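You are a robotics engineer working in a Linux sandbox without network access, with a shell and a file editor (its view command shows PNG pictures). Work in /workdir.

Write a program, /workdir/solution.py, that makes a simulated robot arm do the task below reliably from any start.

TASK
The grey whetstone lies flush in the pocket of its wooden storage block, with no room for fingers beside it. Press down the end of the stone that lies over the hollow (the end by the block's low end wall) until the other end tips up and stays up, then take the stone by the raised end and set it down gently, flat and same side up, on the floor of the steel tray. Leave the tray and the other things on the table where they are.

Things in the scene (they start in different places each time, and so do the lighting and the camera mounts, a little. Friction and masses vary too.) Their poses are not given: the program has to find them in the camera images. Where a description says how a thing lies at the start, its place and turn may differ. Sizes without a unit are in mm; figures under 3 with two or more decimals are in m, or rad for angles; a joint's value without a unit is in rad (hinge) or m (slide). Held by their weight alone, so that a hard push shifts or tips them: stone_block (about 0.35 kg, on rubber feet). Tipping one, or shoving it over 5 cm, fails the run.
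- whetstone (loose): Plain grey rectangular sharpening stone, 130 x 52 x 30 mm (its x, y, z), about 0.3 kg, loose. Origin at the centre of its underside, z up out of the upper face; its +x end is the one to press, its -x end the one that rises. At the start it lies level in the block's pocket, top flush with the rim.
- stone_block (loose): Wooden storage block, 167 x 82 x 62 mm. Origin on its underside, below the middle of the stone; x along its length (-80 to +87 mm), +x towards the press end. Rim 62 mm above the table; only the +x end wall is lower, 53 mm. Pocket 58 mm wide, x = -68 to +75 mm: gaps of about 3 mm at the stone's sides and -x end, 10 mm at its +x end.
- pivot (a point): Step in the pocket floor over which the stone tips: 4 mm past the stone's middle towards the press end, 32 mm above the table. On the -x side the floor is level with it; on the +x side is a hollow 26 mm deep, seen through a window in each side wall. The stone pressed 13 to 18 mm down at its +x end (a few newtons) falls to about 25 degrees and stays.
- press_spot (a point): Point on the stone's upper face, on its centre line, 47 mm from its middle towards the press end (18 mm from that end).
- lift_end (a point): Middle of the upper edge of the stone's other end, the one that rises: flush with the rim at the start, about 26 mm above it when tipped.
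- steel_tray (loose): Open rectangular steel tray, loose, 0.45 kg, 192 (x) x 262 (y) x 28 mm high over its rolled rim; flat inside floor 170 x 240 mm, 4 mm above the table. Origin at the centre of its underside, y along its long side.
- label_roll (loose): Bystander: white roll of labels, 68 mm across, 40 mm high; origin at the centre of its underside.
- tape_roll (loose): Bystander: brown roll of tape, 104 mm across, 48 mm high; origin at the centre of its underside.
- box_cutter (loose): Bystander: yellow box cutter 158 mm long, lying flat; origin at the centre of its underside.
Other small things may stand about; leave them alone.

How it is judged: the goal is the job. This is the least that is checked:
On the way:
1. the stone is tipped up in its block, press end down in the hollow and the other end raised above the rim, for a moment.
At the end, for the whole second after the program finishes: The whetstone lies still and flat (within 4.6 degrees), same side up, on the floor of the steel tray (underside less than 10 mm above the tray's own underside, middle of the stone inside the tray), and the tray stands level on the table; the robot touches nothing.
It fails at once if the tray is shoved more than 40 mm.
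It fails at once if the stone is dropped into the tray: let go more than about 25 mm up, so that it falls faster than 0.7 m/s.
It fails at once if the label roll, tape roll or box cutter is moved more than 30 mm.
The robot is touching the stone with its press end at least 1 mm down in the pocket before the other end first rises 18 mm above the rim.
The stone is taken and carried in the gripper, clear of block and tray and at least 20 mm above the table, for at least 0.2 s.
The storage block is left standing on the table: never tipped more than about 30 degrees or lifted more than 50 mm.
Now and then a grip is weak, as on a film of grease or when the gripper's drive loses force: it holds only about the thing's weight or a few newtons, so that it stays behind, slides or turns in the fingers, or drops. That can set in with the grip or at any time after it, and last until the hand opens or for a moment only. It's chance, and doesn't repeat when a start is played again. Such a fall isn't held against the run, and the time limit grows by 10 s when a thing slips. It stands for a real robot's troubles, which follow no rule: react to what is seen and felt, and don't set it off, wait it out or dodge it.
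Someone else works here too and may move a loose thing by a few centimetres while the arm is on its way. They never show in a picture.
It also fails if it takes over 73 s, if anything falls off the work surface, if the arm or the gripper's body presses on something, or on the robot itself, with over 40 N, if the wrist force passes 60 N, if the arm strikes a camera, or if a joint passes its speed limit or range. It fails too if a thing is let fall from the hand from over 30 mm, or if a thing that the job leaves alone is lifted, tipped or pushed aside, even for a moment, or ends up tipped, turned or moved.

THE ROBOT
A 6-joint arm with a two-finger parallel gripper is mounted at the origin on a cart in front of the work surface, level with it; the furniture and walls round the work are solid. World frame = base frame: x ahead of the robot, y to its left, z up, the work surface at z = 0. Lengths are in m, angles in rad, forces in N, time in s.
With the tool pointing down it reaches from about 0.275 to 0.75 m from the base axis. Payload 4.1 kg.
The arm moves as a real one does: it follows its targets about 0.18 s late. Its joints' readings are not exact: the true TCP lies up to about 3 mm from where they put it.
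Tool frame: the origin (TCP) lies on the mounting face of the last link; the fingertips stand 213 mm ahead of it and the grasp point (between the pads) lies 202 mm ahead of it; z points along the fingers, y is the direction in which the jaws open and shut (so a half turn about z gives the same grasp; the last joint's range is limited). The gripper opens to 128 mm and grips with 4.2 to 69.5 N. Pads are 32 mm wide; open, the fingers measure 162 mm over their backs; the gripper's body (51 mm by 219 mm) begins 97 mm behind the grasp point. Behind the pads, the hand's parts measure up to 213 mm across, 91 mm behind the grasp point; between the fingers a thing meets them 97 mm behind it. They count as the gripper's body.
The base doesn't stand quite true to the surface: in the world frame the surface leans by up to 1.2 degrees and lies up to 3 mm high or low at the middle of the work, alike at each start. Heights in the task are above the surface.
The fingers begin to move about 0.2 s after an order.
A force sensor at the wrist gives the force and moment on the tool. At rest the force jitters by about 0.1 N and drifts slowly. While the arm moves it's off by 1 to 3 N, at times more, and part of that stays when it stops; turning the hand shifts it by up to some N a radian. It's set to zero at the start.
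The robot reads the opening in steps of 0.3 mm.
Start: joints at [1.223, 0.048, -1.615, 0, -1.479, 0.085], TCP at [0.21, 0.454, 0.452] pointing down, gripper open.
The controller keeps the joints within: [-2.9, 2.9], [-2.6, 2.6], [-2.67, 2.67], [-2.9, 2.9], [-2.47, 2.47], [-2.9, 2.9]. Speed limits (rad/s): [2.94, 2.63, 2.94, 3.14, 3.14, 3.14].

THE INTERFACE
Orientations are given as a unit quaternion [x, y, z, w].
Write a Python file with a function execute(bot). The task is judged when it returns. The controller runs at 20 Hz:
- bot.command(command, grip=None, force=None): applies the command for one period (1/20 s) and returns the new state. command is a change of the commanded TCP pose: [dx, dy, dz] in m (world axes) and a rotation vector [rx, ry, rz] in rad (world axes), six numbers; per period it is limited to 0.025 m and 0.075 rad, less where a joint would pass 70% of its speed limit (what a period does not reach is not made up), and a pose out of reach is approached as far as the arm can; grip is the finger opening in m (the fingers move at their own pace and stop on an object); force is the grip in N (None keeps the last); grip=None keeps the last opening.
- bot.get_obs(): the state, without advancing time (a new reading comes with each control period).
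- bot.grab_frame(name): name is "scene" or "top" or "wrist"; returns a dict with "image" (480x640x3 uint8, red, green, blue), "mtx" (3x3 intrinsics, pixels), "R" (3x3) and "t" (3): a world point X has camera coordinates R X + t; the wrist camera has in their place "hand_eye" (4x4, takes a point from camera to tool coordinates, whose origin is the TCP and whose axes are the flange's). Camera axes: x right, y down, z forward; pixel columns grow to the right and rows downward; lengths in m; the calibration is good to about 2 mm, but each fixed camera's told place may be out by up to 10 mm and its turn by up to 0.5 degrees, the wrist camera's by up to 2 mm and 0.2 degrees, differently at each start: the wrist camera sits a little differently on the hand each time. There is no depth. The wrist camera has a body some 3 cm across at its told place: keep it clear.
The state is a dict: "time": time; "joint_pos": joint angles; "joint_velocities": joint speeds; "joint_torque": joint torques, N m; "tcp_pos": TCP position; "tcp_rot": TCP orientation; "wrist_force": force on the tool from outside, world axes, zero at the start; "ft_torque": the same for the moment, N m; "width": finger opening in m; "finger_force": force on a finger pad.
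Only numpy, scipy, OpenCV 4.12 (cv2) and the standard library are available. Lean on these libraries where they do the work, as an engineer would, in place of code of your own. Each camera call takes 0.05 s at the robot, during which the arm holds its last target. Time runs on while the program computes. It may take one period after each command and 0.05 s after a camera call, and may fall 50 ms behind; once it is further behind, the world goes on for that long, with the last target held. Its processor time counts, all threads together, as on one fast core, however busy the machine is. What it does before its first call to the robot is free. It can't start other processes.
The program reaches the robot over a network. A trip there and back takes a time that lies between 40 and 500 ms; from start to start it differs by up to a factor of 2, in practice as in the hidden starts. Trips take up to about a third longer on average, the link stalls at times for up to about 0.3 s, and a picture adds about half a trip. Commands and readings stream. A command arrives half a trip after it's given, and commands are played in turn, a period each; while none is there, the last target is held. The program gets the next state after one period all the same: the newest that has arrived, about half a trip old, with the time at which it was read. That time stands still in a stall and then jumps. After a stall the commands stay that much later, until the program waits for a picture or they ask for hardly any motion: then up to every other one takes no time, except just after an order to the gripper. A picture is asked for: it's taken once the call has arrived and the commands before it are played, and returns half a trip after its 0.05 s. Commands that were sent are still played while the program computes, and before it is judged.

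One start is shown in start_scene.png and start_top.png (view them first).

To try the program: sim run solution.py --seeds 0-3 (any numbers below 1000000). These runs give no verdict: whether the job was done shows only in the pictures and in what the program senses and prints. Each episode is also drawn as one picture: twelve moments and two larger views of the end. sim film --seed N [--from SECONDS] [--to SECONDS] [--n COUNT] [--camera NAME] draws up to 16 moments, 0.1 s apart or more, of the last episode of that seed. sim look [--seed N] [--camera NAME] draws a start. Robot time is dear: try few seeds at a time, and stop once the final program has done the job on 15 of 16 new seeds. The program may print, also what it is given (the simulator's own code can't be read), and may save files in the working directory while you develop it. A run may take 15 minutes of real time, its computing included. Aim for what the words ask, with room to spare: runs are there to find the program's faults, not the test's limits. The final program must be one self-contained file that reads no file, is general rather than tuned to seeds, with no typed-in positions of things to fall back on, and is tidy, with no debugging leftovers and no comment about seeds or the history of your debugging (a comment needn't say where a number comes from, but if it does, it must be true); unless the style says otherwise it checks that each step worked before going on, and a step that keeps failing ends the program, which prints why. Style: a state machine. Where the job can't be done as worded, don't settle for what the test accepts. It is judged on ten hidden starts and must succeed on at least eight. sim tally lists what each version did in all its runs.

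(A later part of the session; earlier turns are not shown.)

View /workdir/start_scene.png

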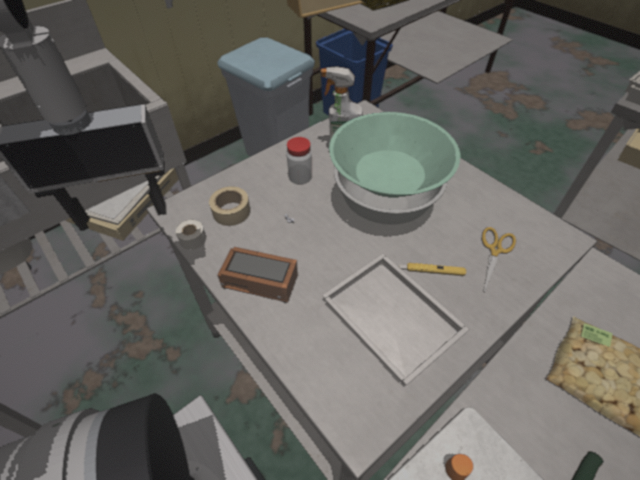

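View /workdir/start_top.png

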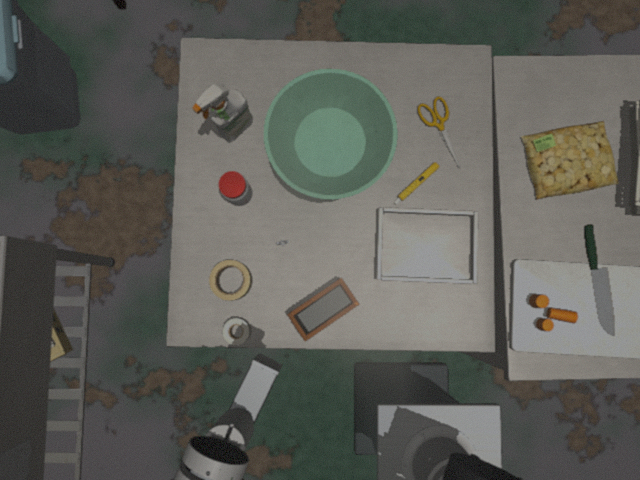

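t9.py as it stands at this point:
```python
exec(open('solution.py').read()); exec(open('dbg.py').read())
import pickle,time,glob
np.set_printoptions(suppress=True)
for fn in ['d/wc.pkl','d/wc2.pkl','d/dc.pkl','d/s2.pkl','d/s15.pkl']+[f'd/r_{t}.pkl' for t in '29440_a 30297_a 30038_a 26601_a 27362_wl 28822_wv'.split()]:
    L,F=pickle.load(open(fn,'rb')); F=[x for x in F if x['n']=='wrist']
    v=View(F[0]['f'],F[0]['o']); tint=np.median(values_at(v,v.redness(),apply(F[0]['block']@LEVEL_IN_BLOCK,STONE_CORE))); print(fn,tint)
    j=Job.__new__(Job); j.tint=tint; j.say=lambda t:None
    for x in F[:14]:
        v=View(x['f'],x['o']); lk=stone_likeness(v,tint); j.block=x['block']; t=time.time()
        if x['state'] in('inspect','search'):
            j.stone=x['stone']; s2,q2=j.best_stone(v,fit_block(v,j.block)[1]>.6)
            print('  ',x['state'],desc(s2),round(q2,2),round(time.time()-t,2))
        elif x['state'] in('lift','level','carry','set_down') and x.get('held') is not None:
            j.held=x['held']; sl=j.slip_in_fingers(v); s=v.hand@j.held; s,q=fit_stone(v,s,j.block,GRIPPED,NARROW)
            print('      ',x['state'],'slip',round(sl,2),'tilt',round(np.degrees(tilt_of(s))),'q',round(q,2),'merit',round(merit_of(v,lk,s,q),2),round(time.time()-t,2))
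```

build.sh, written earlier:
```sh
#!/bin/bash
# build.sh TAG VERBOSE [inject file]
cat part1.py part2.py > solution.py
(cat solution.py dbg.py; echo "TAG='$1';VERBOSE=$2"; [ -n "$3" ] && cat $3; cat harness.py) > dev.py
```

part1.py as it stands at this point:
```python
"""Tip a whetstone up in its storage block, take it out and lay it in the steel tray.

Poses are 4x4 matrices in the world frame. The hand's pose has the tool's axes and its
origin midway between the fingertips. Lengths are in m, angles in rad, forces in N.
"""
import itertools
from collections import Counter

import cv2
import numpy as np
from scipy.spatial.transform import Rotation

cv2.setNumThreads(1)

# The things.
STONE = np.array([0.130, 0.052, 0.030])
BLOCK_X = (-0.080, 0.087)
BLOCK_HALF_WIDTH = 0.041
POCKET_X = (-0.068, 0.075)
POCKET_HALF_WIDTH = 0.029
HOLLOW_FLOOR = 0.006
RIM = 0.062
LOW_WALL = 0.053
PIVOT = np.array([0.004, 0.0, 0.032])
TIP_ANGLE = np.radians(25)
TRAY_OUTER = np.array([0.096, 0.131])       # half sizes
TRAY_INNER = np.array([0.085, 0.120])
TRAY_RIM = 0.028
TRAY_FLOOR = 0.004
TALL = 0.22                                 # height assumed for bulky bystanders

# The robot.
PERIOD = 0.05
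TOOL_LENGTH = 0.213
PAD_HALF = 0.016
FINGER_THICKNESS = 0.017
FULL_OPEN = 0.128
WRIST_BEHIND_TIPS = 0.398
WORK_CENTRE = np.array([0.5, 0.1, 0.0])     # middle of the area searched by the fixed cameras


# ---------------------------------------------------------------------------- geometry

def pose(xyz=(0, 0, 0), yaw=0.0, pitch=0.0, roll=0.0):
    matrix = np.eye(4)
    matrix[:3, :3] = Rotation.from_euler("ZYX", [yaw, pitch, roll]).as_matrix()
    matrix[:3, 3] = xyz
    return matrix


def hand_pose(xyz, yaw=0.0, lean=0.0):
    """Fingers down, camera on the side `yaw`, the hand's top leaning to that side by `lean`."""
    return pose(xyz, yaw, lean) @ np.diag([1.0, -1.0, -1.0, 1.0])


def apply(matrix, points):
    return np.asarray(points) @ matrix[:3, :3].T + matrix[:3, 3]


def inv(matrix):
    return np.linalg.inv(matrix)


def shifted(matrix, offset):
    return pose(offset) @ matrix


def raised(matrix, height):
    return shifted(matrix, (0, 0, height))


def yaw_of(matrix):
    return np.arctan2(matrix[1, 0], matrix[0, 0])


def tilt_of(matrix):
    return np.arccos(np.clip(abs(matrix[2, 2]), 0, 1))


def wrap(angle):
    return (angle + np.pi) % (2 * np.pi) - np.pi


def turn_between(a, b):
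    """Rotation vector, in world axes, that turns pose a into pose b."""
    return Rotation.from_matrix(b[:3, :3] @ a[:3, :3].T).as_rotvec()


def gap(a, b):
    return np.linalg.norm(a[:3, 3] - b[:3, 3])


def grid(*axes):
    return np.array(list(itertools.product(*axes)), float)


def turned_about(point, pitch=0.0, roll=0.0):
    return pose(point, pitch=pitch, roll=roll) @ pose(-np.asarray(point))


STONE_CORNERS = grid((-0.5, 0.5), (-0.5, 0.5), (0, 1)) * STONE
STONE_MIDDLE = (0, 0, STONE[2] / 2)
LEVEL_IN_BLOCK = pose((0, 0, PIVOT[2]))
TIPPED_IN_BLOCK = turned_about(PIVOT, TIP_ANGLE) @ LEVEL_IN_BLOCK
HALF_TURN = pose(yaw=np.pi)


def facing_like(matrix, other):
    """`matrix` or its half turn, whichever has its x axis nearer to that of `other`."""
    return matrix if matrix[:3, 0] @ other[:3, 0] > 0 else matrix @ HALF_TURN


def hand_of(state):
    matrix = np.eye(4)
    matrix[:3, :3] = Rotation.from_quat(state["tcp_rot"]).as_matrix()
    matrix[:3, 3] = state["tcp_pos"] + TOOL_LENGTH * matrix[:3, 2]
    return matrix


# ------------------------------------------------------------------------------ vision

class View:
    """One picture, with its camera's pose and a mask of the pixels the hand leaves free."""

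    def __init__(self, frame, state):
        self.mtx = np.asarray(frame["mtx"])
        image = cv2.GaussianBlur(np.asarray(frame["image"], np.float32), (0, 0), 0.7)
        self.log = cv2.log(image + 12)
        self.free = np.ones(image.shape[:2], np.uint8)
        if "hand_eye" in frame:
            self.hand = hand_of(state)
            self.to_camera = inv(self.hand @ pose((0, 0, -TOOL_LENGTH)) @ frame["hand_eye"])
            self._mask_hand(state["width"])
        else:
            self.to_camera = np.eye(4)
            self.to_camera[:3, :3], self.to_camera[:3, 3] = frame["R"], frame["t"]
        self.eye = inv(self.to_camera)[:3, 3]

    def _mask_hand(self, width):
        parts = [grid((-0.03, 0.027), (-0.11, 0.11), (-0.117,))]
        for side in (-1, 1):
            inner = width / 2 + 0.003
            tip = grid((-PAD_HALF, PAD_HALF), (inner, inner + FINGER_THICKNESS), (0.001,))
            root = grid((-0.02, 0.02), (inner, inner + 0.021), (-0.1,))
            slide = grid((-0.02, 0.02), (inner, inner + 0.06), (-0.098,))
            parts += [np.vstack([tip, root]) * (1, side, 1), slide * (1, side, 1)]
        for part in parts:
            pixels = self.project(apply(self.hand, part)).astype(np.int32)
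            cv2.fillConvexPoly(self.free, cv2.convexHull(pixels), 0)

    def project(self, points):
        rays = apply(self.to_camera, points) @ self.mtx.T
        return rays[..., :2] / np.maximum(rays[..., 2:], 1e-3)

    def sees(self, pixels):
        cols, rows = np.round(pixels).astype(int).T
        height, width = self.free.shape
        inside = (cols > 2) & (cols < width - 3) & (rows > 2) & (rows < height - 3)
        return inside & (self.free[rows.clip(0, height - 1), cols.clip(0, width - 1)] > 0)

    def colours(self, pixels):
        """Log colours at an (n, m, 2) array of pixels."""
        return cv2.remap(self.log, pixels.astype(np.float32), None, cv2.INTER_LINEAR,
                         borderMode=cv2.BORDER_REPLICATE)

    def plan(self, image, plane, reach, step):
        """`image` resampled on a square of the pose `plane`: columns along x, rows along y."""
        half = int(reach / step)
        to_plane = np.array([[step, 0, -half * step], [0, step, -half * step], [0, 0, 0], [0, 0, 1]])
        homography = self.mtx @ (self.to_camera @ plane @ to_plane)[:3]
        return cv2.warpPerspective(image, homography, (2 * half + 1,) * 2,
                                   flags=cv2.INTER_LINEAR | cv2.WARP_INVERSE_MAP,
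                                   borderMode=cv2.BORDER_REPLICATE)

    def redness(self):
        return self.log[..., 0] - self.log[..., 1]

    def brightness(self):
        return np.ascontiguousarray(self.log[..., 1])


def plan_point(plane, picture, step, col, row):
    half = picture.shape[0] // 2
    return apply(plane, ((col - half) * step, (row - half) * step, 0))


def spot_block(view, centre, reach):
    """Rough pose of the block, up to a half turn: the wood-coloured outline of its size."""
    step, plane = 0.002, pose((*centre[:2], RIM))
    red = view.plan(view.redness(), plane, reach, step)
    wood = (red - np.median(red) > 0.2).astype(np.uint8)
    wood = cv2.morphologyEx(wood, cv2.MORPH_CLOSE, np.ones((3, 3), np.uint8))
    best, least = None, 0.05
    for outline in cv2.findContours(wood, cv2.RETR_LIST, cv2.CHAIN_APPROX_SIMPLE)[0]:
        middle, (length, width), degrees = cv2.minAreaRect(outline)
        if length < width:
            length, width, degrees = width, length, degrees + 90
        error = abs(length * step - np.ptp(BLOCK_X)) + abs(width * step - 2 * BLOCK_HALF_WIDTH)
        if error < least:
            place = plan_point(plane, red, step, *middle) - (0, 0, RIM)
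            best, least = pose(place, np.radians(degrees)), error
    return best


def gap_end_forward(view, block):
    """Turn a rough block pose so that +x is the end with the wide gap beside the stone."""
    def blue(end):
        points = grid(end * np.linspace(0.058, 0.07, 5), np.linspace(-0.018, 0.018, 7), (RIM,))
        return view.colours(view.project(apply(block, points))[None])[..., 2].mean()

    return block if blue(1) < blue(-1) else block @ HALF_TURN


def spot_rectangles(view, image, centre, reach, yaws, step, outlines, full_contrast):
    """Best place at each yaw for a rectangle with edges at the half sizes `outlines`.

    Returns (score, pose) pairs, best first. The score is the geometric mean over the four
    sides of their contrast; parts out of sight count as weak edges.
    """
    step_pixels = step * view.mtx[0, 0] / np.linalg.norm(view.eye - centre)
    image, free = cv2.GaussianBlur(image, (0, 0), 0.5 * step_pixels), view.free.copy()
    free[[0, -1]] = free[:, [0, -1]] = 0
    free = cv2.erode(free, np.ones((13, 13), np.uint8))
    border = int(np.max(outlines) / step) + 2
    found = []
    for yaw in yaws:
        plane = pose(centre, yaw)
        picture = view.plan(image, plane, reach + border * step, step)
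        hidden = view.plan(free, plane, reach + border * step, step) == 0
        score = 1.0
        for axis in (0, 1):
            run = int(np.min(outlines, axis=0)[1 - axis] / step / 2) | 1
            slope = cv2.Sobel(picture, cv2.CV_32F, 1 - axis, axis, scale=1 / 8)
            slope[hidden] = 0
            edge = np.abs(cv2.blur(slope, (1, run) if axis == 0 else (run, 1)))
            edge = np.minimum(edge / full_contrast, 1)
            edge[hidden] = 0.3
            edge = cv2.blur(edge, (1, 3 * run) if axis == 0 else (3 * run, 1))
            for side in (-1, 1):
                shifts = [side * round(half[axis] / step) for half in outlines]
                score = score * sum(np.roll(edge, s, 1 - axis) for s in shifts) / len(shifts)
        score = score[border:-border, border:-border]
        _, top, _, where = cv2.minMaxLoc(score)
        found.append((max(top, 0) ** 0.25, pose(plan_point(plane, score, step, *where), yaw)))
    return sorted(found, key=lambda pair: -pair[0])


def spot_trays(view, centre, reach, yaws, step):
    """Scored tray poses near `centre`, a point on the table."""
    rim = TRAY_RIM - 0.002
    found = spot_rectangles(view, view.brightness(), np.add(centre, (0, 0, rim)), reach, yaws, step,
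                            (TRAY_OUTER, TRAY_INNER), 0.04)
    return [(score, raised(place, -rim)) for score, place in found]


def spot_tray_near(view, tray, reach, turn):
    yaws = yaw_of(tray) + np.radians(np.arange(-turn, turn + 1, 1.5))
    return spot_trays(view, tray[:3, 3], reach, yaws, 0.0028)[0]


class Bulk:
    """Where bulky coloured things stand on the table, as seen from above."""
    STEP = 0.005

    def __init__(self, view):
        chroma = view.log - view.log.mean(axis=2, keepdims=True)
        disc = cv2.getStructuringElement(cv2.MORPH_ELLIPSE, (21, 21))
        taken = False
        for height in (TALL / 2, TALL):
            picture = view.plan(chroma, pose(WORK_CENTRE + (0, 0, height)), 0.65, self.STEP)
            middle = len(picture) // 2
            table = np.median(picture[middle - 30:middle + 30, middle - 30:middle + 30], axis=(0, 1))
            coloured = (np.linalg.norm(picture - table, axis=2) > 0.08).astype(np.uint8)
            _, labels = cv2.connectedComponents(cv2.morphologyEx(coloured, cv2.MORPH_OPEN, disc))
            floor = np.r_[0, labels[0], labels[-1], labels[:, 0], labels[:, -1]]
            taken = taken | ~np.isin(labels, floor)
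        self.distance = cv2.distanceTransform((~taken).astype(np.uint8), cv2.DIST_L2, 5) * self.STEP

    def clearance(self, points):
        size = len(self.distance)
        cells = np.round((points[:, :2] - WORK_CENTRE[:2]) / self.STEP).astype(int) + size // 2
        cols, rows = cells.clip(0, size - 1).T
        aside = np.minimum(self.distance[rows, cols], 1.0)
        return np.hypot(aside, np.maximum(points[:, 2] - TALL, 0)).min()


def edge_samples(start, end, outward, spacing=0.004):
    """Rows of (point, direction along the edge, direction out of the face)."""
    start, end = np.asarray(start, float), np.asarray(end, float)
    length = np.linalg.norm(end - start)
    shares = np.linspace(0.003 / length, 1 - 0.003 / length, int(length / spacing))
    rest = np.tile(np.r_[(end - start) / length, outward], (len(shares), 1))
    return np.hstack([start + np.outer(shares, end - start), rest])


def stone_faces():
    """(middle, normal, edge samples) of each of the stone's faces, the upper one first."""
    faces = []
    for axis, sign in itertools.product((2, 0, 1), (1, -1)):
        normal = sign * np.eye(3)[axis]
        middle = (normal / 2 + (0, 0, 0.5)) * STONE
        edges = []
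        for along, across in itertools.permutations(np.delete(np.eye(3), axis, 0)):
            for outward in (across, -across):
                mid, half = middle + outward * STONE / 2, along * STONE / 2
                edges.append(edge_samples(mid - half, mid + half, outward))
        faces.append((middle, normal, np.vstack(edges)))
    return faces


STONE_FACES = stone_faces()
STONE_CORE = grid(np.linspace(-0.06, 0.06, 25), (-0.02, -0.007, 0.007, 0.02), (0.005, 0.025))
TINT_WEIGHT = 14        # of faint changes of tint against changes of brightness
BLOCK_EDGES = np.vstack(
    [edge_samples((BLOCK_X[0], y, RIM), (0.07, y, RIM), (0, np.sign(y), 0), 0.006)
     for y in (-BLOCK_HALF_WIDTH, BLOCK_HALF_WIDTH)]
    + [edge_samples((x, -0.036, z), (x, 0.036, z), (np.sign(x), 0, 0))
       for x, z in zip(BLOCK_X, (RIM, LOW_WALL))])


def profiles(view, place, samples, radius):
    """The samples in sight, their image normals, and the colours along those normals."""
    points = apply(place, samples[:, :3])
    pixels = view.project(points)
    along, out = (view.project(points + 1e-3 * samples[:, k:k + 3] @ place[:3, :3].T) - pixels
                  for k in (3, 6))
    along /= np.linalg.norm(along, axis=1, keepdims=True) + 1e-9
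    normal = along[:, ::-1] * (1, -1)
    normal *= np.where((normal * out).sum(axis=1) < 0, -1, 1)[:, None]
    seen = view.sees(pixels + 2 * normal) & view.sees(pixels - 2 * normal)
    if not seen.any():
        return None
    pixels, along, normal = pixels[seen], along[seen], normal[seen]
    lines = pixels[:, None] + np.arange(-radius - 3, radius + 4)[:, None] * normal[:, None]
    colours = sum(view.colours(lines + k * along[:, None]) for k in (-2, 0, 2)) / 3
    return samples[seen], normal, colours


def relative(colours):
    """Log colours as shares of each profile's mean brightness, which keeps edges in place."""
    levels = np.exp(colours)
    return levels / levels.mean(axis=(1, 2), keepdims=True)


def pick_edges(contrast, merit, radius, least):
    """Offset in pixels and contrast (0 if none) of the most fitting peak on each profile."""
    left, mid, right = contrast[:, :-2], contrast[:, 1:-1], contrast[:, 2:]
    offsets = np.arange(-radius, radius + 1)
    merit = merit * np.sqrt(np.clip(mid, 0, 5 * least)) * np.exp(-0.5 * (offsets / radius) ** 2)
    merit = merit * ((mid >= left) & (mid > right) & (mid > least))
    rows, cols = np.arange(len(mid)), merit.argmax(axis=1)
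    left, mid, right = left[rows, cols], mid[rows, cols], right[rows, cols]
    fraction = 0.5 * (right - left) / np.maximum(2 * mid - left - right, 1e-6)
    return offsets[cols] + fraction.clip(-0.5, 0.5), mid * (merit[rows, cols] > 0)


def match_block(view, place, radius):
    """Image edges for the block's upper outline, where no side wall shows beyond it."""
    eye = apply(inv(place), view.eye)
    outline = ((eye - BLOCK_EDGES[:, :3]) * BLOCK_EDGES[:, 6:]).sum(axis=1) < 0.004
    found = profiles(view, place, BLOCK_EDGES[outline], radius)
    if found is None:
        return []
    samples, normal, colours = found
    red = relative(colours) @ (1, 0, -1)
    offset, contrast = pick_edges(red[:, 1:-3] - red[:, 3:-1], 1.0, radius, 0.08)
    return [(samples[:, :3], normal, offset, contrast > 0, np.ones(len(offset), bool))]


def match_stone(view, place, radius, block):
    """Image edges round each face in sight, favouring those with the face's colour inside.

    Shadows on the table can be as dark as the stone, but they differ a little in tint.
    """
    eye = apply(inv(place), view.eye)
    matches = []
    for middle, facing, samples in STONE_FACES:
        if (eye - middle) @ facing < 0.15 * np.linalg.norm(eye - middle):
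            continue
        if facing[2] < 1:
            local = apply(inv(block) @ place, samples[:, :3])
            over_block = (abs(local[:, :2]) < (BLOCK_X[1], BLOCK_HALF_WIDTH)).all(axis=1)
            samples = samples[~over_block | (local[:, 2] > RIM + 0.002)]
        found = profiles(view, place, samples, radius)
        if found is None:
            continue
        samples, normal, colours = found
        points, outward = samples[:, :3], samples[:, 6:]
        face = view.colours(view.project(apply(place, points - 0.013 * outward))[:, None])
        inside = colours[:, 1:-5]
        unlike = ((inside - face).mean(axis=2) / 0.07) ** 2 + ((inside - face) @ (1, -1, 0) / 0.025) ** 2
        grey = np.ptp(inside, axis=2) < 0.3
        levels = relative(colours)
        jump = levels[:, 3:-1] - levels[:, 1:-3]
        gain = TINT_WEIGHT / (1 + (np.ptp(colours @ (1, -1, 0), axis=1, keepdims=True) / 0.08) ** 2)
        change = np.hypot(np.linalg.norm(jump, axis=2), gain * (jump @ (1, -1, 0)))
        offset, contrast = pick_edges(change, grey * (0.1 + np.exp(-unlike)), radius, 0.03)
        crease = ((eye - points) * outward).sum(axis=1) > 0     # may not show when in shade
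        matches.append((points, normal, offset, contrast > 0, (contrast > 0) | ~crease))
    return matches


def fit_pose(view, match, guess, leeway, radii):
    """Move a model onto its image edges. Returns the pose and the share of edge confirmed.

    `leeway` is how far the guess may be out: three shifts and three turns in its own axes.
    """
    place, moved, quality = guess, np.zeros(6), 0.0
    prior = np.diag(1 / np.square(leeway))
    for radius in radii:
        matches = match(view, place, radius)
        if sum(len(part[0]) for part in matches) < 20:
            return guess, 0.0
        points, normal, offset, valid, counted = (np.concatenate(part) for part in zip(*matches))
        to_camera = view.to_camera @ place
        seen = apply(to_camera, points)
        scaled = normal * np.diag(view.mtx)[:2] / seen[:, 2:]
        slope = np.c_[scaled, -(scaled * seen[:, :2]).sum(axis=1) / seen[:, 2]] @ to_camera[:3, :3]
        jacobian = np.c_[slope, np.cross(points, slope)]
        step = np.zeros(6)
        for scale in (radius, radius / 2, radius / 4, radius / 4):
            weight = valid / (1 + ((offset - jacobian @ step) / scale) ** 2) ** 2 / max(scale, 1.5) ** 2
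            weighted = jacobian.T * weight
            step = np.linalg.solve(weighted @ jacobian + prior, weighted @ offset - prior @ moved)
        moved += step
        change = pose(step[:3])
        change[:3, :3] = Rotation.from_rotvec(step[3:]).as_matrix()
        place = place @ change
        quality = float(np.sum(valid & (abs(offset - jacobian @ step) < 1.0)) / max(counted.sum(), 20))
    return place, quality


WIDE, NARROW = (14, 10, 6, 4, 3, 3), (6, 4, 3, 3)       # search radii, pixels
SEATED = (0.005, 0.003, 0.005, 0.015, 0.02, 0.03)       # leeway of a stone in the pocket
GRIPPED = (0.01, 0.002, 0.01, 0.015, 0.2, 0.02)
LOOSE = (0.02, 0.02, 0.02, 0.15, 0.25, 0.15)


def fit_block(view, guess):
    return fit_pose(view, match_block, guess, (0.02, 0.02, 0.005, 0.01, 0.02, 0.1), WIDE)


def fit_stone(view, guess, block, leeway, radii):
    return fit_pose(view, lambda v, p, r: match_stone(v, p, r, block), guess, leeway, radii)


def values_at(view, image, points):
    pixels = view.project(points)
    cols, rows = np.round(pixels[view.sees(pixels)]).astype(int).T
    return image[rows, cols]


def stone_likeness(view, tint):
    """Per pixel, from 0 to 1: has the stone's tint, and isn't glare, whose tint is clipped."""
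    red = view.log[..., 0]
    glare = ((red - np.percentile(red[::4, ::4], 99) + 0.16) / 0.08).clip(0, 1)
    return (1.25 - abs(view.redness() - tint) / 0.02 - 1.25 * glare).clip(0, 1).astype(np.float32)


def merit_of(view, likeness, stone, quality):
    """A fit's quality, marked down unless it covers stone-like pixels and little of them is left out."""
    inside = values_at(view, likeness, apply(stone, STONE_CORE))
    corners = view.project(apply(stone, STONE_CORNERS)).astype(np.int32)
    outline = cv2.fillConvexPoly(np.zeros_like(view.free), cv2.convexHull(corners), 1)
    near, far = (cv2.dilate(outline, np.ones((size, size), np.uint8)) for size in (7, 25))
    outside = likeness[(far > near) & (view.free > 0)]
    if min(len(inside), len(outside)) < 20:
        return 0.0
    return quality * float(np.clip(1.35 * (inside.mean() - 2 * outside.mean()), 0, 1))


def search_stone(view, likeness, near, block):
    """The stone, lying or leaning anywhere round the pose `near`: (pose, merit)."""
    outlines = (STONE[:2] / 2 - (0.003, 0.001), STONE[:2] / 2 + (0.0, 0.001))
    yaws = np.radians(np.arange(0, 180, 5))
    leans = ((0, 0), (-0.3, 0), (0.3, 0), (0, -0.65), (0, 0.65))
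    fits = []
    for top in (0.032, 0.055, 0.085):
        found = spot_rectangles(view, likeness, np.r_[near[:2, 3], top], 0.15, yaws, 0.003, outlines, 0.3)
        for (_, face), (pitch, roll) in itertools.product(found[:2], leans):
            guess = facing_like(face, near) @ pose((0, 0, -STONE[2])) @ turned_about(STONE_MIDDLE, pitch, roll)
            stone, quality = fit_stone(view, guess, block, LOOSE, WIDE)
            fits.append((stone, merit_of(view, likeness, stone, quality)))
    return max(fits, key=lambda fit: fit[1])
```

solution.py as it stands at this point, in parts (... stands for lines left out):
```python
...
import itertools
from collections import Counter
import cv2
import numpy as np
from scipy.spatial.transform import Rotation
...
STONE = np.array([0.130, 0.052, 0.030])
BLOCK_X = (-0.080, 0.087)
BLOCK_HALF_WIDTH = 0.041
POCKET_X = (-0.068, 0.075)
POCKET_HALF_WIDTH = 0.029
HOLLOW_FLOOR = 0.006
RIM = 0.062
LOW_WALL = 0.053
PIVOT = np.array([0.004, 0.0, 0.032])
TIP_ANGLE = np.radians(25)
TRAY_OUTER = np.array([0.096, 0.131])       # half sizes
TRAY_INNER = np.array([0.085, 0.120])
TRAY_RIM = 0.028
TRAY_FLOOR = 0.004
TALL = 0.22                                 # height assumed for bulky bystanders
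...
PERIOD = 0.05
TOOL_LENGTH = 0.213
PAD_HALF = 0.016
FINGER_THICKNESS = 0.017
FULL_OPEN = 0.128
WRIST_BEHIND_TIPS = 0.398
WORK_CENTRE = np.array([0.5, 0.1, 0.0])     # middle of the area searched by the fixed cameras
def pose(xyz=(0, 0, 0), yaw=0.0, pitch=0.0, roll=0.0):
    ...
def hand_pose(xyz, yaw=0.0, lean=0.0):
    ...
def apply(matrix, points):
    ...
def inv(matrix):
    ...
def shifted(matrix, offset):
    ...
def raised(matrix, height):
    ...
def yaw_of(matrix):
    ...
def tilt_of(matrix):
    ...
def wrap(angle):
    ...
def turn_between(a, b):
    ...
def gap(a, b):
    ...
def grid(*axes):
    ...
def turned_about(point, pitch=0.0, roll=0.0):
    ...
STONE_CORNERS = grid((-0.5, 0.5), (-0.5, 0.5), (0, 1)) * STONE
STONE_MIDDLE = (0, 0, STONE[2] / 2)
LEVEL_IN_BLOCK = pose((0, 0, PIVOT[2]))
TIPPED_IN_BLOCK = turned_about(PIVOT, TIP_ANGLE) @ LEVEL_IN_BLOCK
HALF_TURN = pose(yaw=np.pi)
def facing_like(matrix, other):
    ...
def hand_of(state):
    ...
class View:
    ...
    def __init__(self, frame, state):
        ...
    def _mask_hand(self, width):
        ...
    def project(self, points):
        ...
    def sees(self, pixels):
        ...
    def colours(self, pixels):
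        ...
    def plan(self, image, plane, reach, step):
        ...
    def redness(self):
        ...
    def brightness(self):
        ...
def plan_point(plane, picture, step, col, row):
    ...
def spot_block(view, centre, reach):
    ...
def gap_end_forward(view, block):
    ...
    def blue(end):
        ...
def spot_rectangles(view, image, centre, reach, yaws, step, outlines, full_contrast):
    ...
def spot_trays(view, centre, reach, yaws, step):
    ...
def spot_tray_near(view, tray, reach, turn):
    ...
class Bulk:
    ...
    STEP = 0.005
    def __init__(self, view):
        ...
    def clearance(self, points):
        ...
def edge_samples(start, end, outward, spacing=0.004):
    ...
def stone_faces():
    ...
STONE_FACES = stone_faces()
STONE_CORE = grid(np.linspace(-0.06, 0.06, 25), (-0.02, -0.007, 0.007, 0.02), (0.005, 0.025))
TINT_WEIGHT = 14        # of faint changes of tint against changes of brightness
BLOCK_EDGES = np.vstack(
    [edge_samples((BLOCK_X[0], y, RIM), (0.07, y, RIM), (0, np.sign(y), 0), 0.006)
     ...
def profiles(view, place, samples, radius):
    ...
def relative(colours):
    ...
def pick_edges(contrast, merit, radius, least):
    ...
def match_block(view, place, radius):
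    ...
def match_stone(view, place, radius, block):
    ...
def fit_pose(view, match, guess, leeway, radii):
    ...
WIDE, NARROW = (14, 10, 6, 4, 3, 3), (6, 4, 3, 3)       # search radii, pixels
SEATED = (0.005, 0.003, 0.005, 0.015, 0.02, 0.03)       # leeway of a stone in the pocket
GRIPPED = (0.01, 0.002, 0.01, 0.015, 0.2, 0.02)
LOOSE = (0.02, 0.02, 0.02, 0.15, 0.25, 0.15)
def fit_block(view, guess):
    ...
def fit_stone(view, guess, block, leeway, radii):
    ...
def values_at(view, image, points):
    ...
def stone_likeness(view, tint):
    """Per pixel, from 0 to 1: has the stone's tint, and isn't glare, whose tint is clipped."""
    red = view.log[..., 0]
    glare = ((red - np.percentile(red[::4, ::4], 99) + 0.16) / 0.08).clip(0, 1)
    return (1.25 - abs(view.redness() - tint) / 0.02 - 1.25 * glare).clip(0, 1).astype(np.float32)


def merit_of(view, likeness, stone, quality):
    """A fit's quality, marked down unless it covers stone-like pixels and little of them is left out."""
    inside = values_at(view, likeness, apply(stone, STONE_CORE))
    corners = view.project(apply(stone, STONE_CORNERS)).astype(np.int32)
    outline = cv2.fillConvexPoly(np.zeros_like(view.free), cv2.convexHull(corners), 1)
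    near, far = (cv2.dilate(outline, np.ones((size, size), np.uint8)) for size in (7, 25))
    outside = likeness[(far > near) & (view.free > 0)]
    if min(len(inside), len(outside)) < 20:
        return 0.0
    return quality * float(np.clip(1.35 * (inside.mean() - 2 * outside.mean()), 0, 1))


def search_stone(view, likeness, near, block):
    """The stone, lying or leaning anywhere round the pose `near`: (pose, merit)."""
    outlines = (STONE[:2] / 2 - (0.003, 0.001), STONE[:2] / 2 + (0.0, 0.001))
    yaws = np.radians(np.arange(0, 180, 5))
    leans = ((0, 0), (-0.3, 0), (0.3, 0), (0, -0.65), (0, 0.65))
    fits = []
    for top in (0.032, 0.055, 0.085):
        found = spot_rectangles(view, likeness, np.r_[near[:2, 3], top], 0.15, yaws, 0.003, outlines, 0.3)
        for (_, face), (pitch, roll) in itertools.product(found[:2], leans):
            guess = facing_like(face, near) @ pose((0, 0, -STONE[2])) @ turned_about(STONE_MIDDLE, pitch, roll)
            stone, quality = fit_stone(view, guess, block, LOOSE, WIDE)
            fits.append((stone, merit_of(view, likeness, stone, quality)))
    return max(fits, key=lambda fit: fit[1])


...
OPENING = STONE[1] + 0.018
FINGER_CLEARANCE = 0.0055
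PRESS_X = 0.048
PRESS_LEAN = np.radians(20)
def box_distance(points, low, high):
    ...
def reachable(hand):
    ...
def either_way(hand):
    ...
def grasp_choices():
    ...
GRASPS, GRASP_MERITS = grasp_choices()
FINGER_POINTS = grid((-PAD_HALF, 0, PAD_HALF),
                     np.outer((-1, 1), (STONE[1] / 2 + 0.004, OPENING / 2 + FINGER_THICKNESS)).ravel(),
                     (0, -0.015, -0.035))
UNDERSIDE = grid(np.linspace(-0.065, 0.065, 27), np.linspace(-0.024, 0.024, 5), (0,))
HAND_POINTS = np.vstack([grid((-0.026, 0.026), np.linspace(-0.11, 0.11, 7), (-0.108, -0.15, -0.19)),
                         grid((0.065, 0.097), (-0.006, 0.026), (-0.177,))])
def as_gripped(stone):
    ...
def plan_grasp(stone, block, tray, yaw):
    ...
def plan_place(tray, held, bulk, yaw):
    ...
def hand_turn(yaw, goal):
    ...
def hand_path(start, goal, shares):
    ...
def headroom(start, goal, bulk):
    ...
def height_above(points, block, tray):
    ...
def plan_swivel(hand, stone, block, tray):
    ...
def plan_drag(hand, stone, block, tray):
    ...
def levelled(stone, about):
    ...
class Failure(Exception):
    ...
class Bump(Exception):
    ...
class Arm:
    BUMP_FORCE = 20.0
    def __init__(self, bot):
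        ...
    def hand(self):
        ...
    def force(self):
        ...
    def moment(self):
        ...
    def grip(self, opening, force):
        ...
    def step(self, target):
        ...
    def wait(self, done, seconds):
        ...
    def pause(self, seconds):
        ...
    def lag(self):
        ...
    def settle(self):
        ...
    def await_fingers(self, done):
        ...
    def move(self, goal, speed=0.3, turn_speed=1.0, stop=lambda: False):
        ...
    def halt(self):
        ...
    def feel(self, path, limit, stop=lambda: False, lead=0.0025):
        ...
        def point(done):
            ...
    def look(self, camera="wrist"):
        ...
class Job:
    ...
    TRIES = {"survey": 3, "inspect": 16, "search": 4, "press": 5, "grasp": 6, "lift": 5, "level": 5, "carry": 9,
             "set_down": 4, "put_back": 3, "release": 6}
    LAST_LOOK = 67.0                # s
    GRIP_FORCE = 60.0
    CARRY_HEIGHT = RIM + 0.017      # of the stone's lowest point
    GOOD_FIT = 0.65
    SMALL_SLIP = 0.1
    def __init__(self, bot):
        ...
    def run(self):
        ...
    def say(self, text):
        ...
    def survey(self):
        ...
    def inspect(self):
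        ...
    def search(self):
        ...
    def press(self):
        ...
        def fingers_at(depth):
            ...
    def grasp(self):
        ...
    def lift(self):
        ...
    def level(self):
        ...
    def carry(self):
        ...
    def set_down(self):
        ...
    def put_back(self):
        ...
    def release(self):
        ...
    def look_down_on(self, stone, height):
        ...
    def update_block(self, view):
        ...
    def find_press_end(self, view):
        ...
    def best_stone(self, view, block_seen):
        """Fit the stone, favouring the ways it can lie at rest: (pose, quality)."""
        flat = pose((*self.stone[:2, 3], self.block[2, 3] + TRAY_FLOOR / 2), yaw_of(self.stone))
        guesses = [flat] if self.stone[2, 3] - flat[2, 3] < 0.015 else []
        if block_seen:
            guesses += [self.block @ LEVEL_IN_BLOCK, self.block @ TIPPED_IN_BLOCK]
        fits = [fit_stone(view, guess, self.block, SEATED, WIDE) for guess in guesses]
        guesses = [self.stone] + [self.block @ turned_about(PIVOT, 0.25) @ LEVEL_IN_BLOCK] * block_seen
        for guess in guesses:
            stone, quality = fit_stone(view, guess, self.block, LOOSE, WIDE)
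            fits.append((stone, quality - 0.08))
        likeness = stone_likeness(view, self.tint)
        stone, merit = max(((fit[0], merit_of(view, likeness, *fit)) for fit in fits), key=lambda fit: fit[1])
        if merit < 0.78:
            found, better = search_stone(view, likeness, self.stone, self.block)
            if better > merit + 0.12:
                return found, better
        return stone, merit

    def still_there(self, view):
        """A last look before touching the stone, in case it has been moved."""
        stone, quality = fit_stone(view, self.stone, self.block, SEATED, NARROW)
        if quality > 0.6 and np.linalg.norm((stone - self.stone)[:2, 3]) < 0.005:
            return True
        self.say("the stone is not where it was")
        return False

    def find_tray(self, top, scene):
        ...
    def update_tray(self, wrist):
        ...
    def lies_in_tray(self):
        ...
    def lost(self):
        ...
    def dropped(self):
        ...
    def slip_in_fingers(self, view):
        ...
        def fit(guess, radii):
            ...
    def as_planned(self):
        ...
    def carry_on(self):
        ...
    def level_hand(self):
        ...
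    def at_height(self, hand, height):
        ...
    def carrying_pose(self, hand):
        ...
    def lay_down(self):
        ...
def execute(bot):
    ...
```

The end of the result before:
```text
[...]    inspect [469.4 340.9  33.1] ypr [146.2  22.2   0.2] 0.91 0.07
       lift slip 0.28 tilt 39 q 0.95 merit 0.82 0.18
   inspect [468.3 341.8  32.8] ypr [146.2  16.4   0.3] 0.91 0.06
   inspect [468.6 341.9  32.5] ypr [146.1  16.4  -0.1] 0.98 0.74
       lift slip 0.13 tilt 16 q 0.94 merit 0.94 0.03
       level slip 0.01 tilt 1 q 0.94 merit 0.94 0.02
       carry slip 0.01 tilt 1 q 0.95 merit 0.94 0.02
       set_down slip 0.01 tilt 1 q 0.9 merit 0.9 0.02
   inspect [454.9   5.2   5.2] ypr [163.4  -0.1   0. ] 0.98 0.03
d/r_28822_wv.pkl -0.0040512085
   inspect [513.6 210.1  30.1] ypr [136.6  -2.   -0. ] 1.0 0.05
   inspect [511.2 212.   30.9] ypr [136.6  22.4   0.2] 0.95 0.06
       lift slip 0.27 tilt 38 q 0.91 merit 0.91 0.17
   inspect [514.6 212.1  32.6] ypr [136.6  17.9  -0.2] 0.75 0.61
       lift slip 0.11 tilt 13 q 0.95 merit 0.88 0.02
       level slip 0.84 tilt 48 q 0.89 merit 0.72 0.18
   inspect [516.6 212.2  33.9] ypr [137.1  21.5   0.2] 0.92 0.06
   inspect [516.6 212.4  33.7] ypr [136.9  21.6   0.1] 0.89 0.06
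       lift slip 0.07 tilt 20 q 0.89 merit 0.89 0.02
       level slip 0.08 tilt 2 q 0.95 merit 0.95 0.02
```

```bash
cd /workdir; python3 - <<'E'
s=open('part1.py').read()
def rep(a,b):
    global s
    assert a in s,a
    s=s.replace(a,b)
def between(a,b,new):
    global s
    i=s.index(a); j=s.index(b,i); s=s[:i]+new+s[j:]
between("def merit_of(","def search_stone",'''def merit_of(view, likeness, stone, quality):
    """A fit's quality, marked down unless it covers stone-like pixels."""
    inside = values_at(view, likeness, apply(stone, STONE_CORE))
    return quality * min(1.35 * float(inside.mean()), 1.0) if len(inside) > 20 else 0.0


''')
rep("found[:2], leans","found[:2], leans")
open('part1.py','w').write(s)
s=open('part2.py').read()
between("        fits = [fit_stone(view, guess, self.block, SEATED","    def still_there",'''        likeness = stone_likeness(view, self.tint)
        fits = [fit_stone(view, guess, self.block, SEATED, WIDE) for guess in guesses]
        stone, merit = max([(self.stone, 0.0)] + [(fit[0], merit_of(view, likeness, *fit)) for fit in fits],
                           key=lambda pair: pair[1])
        if merit < 0.8:
            found, better = search_stone(view, likeness, self.stone, self.block)
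            if better > merit + 0.15:
                return found, better
        return stone, merit

''')
rep("guesses += [self.block @ LEVEL_IN_BLOCK, self.block @ TIPPED_IN_BLOCK]","guesses += [self.block @ turned_about(PIVOT, share * TIP_ANGLE) @ LEVEL_IN_BLOCK\n                        for share in (0, 0.35, 0.65, 1)]")
open('part2.py','w').write(s)
E
./build.sh a 0; python3 t9.py | awk '/pkl/ || /inspect|search/ || $NF>0.1'; cat > t10.py <<'E'
exec(open('solution.py').read()); exec(open('dbg.py').read())
import pickle
np.set_printoptions(suppress=True)
L,F=pickle.load(open('d/dc.pkl','rb')); F=[x for x in F if x['n']=='wrist']; I=[]
for x in [x for x in F if x['state']=='inspect'][2:5]:
    v=View(x['f'],x['o']); lk=stone_likeness(v,-.0068); s,q=search_stone(v,lk,x['stone'],x['block']); print(desc(s),q)
    g=pose((.4826,.176,.0155),np.radians(-153.3),0,np.radians(38)); s2,q2=fit_stone(v,g,x['block'],LOOSE,WIDE); print('  ',desc(s2),q2,merit_of(v,lk,s2,q2))
    I.append(np.hstack([cv2.resize(draw(v,x['f']['image'],a)[70:340,200:420],None,fx=2,fy=2) for a in (s,s2)]))
    h=plan_grasp(as_gripped(s2),x['block'],x['tray'],yaw_of(v.hand)); print('  grasp',h is not None and desc(inv(as_gripped(s2))@h))
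cv2.imwrite('m.png',np.vstack(I))
E
python3 t10.py
```

View /workdir/m.png

```text
d/wc.pkl 0.016002178
   inspect [477.5 297.9  30.6] ypr [174.2  -1.2   0. ] 0.89 0.18
   inspect [473.7 298.5  32.3] ypr [174.   22.1  -0.1] 0.97 0.07
       carry slip 0.88 tilt 48 q 0.97 merit 0.97 0.22
       carry slip 0.43 tilt 77 q 0.79 merit 0.79 0.13
   inspect [625.8  81.9   9.7] ypr [-166.2  -12.8    0.2] 0.82 0.68
   search [625.9  80.3  14.7] ypr [-166.1  -14.5    2.7] 0.99 0.73
d/wc2.pkl 0.015586615
   inspect [477.6 297.9  30.8] ypr [174.2  -1.3   0.1] 0.89 0.07
   inspect [473.6 298.3  32.1] ypr [174.   22.1  -0.2] 0.98 0.07
       carry slip 0.78 tilt 44 q 0.72 merit 0.72 0.21
       carry slip 0.72 tilt 42 q 0.97 merit 0.97 0.18
   inspect [477.4 222.4  -0.4] ypr [-175.1    0.1   -0. ] 0.88 0.07
   inspect [478.2 222.4   1.4] ypr [-175.    -0.3   -0. ] 0.83 0.07
d/dc.pkl -0.00683856
   inspect [515.3 292.8  31.4] ypr [-144.2   -1.6   -0.2] 1.0 0.06
   inspect [513.1 291.4  31.2] ypr [-144.3   22.5   -0.2] 0.96 0.06
   inspect [478.4 185.   23.6] ypr [-152.9    1.    -8.6] 0.88 0.61
   inspect [480.  176.1  35.3] ypr [-153.2   -1.4    9.1] 0.81 0.64
   inspect [479.7 177.2  40.7] ypr [-153.3   -1.    12.4] 0.81 0.62
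   inspect [479.6 176.8  41.2] ypr [-153.3   -1.2   12.1] 0.82 0.69
   inspect [479.7 177.2  40.2] ypr [-153.3   -1.    10.9] 0.8 0.65
d/s2.pkl -0.013480425
   inspect [522.5 336.6  32.1] ypr [128.3  -0.9  -0.1] 1.0 0.06
   inspect [522.2 337.   31.9] ypr [128.2  25.2  -0.3] 0.82 0.06
   search [521.8 336.9  29.8] ypr [128.8  25.1   0.1] 0.94 0.06
   inspect [522.  336.9  31.5] ypr [128.3  25.2  -0.3] 0.83 0.06
   inspect [493.8  59.4   2.8] ypr [124.5  -1.6   0.1] 0.96 0.57
   inspect [493.9  59.4   2.6] ypr [124.5  -2.1   0.3] 0.97 0.56
   search [494.2  60.    1.8] ypr [124.5  -1.5  -0.2] 0.98 0.58
d/s15.pkl -0.009091854
   inspect [414.  405.7  34.1] ypr [122.8   1.1   0.1] 1.0 0.05
   inspect [414.6 410.9  35. ] ypr [122.9  22.3   0.2] 0.96 0.06
   inspect [491.4  46.1   2.5] ypr [139.8  -0.1  -0. ] 0.73 0.6
d/r_29440_a.pkl -0.014107227
   inspect [476.5 266.8  32.8] ypr [-169.6   -1.9    0. ] 0.93 0.05
   inspect [472.7 266.4  32.9] ypr [-170.3   22.5   -0.6] 0.94 0.06
   inspect [553.5  41.9   4.3] ypr [129.9  -0.1  -0. ] 0.92 0.01
d/r_30297_a.pkl -0.009597778
   inspect [459.1 249.   30.5] ypr [127.3  -1.7   0.2] 0.99 0.06
   inspect [457.3 251.4  30.3] ypr [127.6  22.3   0.3] 0.97 0.06
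   inspect [552.4 -24.1   2.5] ypr [164.1  -0.1   0. ] 1.0 0.01
d/r_30038_a.pkl -0.004384041
   inspect [535.7 213.   30.3] ypr [152.8  -1.5  -0.1] 0.94 0.06
   inspect [531.7 215.   30. ] ypr [153.1  22.2  -0.2] 0.97 0.05
   inspect [504.5   6.6   0.5] ypr [175.5  -0.3  -0. ] 0.87 0.01
d/r_26601_a.pkl -0.022509336
   inspect [417.4 283.6  34.1] ypr [164.5  -1.8   0. ] 1.0 0.06
   inspect [415.3 284.4  34.5] ypr [164.3  22.   -0.3] 0.92 0.06
   inspect [504.2  24.7   6.4] ypr [170.    0.1   0. ] 0.98 0.01
d/r_27362_wl.pkl -0.009850979
   inspect [472.8 338.8  31.1] ypr [146.3  -1.2   0. ] 0.9 0.06
   inspect [469.4 340.9  33.1] ypr [146.2  22.2   0.2] 0.91 0.06
       lift slip 0.28 tilt 39 q 0.95 merit 0.89 0.16
   inspect [468.1 342.   32.3] ypr [146.1  16.1   0.2] 0.99 0.06
   inspect [468.3 342.   32. ] ypr [146.1  16.    0.1] 0.97 0.06
   inspect [454.9   5.2   5.2] ypr [163.4  -0.1   0. ] 0.98 0.01
d/r_28822_wv.pkl -0.0040512085
   inspect [513.6 210.1  30.1] ypr [136.6  -2.   -0. ] 1.0 0.05
   inspect [511.2 212.   30.9] ypr [136.6  22.4   0.2] 0.95 0.05
       lift slip 0.27 tilt 38 q 0.91 merit 0.91 0.18
   inspect [513.7 212.6  30.8] ypr [136.6  16.7   0.1] 0.81 0.05
       level slip 0.84 tilt 48 q 0.89 merit 0.89 0.17
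   inspect [516.6 212.2  33.9] ypr [137.1  21.5   0.2] 0.92 0.06
   inspect [516.6 212.4  33.7] ypr [136.9  21.6   0.1] 0.89 0.05
[478.4 185.   23.6] ypr [-152.9    1.    -8.6] 0.8764044943820225
   [483.8 173.2  16.5] ypr [-153.2   -0.9   42.2] 0.7976190476190477 0.7976190476190477
  grasp [24.  0. 12.] ypr [-180.    0. -180.]
[480.  176.1  35.3] ypr [-153.2   -1.4    9.1] 0.8111111111111111
   [483.6 173.5  10.3] ypr [-153.2   -0.6   37.5] 0.7202380952380952 0.7202380952380952
  grasp [48.  0. 18.] ypr [-180.    0. -180.]
[479.7 177.2  40.7] ypr [-153.3   -1.    12.4] 0.8111111111111111
   [482.6 176.   15.5] ypr [-153.3   -1.2   38.2] 0.7916666666666666 0.7916666666666666
  grasp [28. -0. 12.] ypr [-180.    0. -180.]
```

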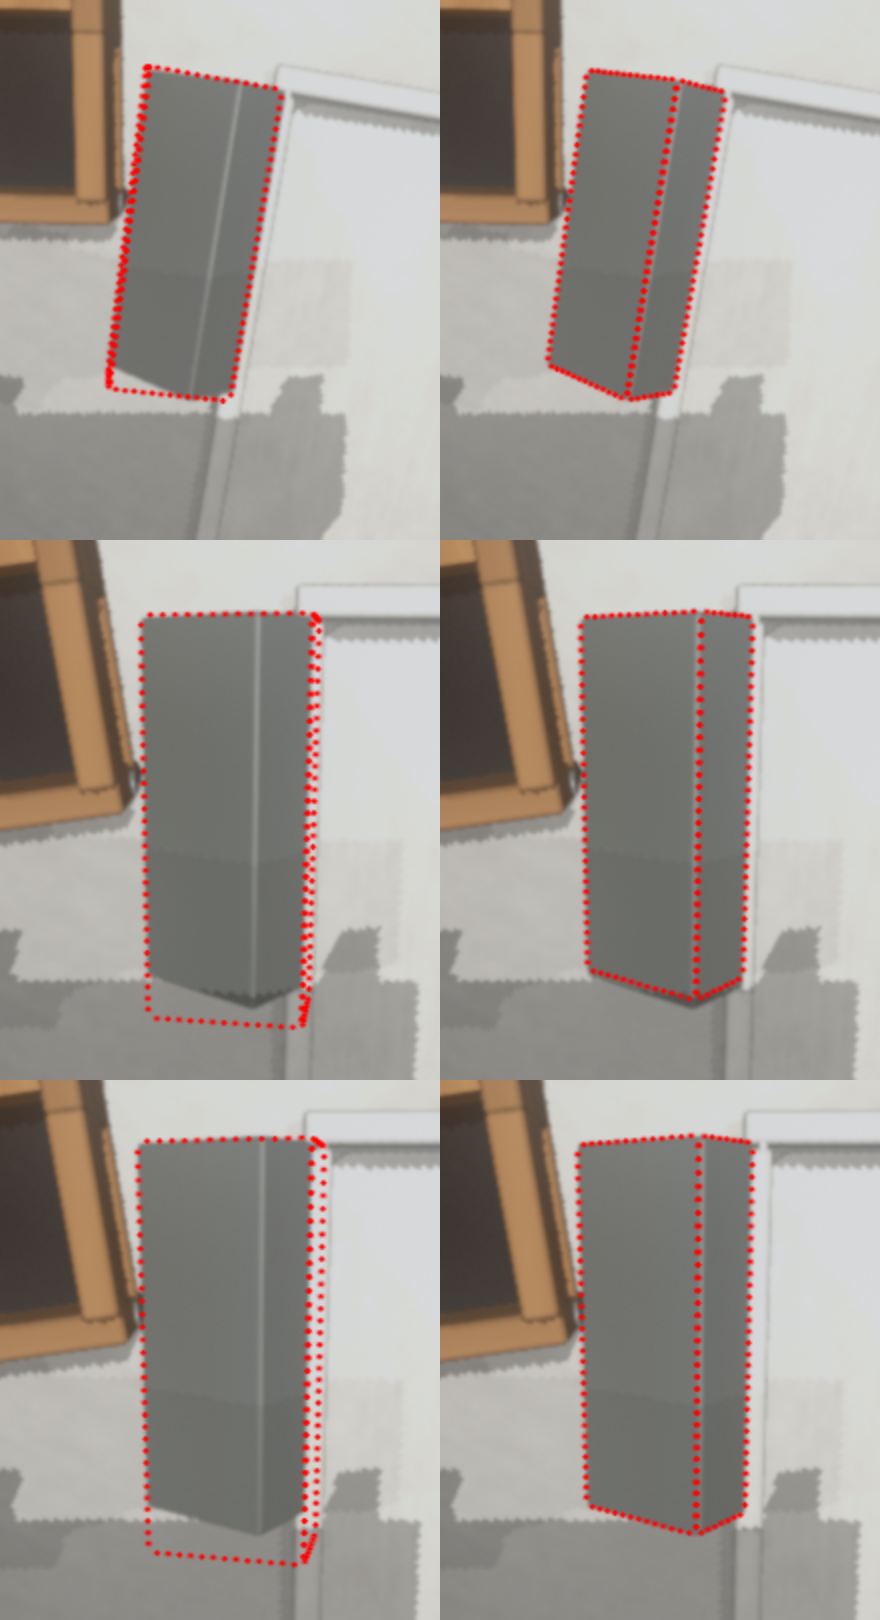

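```bash
cd /workdir; python3 - <<'E'
s=open('part1.py').read()
def rep(a,b):
    global s
    assert a in s,a
    s=s.replace(a,b)
rep("""        crease = ((eye - points) * outward).sum(axis=1) > 0     # may not show when in shade
        matches.append((points, normal, offset, contrast > 0, (contrast > 0) | ~crease))""","""        # Only the outline counts as proof, the short ends double: creases may not show in shade.
        outline = ((eye - points) * outward).sum(axis=1) < 0.15 * np.linalg.norm(eye - points, axis=1)
        matches.append((points, normal, offset, contrast > 0, outline * (2 - abs(samples[:, 3]))))""")
rep("np.ones(len(offset), bool))","np.ones(len(offset)))")
rep("valid, counted = (","valid, proof = (")
rep("quality = float(np.sum(valid & (abs(offset - jacobian @ step) < 1.0)) / max(counted.sum(), 20))","quality = float(proof[valid & (abs(offset - jacobian @ step) < 1.2)].sum() / max(proof.sum(), 20))")
open('part1.py','w').write(s)
E
./build.sh a 0; python3 t9.py | awk '/pkl/ || /inspect|search/ || $NF>0.1 || $7<0.85'; python3 t10.py
```

```text
d/wc.pkl 0.016002178
   inspect [477.5 297.9  30.6] ypr [174.2  -1.2   0. ] 0.86 0.06
   inspect [473.7 298.5  32.3] ypr [174.   22.1  -0.1] 0.97 0.06
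       carry slip 0.84 tilt 47 q 1.0 merit 1.0 0.17
       carry slip 0.43 tilt 77 q 0.81 merit 0.81 0.09
       carry slip 0.05 tilt 78 q 0.57 merit 0.57 0.06
   inspect [622.2  79.6  12. ] ypr [-165.5  -19.4    2.8] 0.84 0.61
   search [625.9  80.3  14.7] ypr [-166.1  -14.5    2.7] 0.99 0.62
d/wc2.pkl 0.015586615
   inspect [477.6 297.9  30.8] ypr [174.2  -1.3   0.1] 0.86 0.06
   inspect [473.6 298.3  32.1] ypr [174.   22.1  -0.2] 0.99 0.06
       carry slip 0.78 tilt 44 q 0.73 merit 0.73 0.2
       carry slip 0.72 tilt 42 q 0.99 merit 0.99 0.18
   inspect [477.4 222.4  -0.4] ypr [-175.1    0.1   -0. ] 0.89 0.06
   inspect [478.2 222.4   1.4] ypr [-175.    -0.3   -0. ] 0.88 0.08
d/dc.pkl -0.00683856
   inspect [515.3 292.8  31.4] ypr [-144.2   -1.6   -0.2] 1.0 0.08
   inspect [513.1 291.4  31.2] ypr [-144.3   22.5   -0.2] 0.94 0.06
   inspect [483.7 173.2  16.5] ypr [-153.2   -0.9   42.2] 1.0 0.63
   inspect [480.  176.1  35.3] ypr [-153.2   -1.4    9.1] 0.84 0.63
   inspect [482.6 176.   15.5] ypr [-153.3   -1.1   38.2] 0.99 0.66
   inspect [482.6 175.8  15.3] ypr [-153.3   -1.2   38.3] 0.99 0.61
   inspect [482.8 175.8  15.3] ypr [-153.4   -1.2   38.3] 0.99 0.6
d/s2.pkl -0.013480425
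   inspect [522.5 336.6  32.1] ypr [128.3  -0.9  -0.1] 1.0 0.06
   inspect [522.2 337.   31.9] ypr [128.2  25.2  -0.3] 0.81 0.06
   search [521.8 336.9  29.8] ypr [128.8  25.1   0.1] 0.96 0.06
   inspect [522.  336.9  31.5] ypr [128.3  25.2  -0.3] 0.87 0.06
   inspect [493.9  59.2   3.1] ypr [124.4  -1.1   0.1] 0.99 0.55
   inspect [494.1  59.    3.3] ypr [124.5  -1.2   0.4] 0.99 0.58
   search [494.3  60.    1.9] ypr [124.5  -1.4  -0.2] 0.97 0.54
d/s15.pkl -0.009091854
   inspect [414.  405.7  34.1] ypr [122.8   1.1   0.1] 1.0 0.05
   inspect [414.6 410.9  35. ] ypr [122.9  22.3   0.2] 0.95 0.06
       level slip 0.05 tilt 0 q 0.94 merit 0.79 0.16
   inspect [491.4  46.1   2.5] ypr [139.8  -0.1  -0. ] 0.83 0.02
d/r_29440_a.pkl -0.014107227
   inspect [476.5 266.8  32.8] ypr [-169.6   -1.9    0. ] 0.94 0.06
   inspect [472.7 266.4  32.9] ypr [-170.3   22.5   -0.6] 0.9 0.06
   inspect [553.5  41.9   4.3] ypr [129.9  -0.1  -0. ] 0.97 0.01
d/r_30297_a.pkl -0.009597778
   inspect [459.1 249.   30.5] ypr [127.3  -1.7   0.2] 0.99 0.06
   inspect [457.3 251.4  30.3] ypr [127.6  22.3   0.3] 0.98 0.06
   inspect [552.4 -24.1   2.5] ypr [164.1  -0.1   0. ] 1.0 0.01
d/r_30038_a.pkl -0.004384041
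   inspect [535.7 213.   30.3] ypr [152.8  -1.5  -0.1] 0.96 0.06
   inspect [531.7 215.   30. ] ypr [153.1  22.2  -0.2] 0.97 0.06
   inspect [504.5   6.6   0.5] ypr [175.5  -0.3  -0. ] 0.84 0.01
d/r_26601_a.pkl -0.022509336
   inspect [417.4 283.6  34.1] ypr [164.5  -1.8   0. ] 1.0 0.05
   inspect [415.3 284.4  34.5] ypr [164.3  22.   -0.3] 0.9 0.05
   inspect [504.2  24.7   6.4] ypr [170.    0.1   0. ] 0.98 0.01
d/r_27362_wl.pkl -0.009850979
   inspect [472.8 338.8  31.1] ypr [146.3  -1.2   0. ] 0.89 0.04
   inspect [469.4 340.9  33.1] ypr [146.2  22.2   0.2] 0.87 0.04
       lift slip 0.34 tilt 42 q 0.95 merit 0.9 0.12
   inspect [468.1 342.   32.3] ypr [146.1  16.1   0.2] 0.98 0.04
   inspect [468.3 342.   32. ] ypr [146.1  16.    0.1] 0.94 0.04
   inspect [454.9   5.2   5.2] ypr [163.4  -0.1   0. ] 0.97 0.01
d/r_28822_wv.pkl -0.0040512085
   inspect [513.6 210.1  30.1] ypr [136.6  -2.   -0. ] 1.0 0.05
   inspect [511.2 212.   30.9] ypr [136.6  22.4   0.2] 0.91 0.05
       lift slip 0.27 tilt 38 q 0.91 merit 0.91 0.13
   inspect [513.7 212.6  30.8] ypr [136.6  16.7   0.1] 0.75 0.57
       level slip 0.84 tilt 48 q 0.85 merit 0.85 0.17
   inspect [516.6 212.2  33.9] ypr [137.1  21.5   0.2] 0.92 0.06
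   inspect [516.6 212.4  33.7] ypr [136.9  21.6   0.1] 0.89 0.05
       lift slip 0.07 tilt 20 q 0.8 merit 0.8 0.02
[483.7 173.2  16.5] ypr [-153.2   -0.9   42.2] 1.0
   [483.8 173.2  16.5] ypr [-153.2   -0.9   42.2] 1.0 1.0
  grasp [24.  0. 12.] ypr [-180.    0. -180.]
[480.  176.1  35.3] ypr [-153.2   -1.4    9.1] 0.8362068965517241
   [483.6 173.5  10.3] ypr [-153.2   -0.6   37.5] 0.7986111111111112 0.7986111111111112
  grasp [48.  0. 18.] ypr [-180.    0. -180.]
[482.6 176.   15.5] ypr [-153.3   -1.1   38.2] 0.9861111111111112
   [482.6 176.   15.5] ypr [-153.3   -1.2   38.2] 0.9861111111111112 0.9861111111111112
  grasp [28. -0. 12.] ypr [-180.    0. -180.]
```

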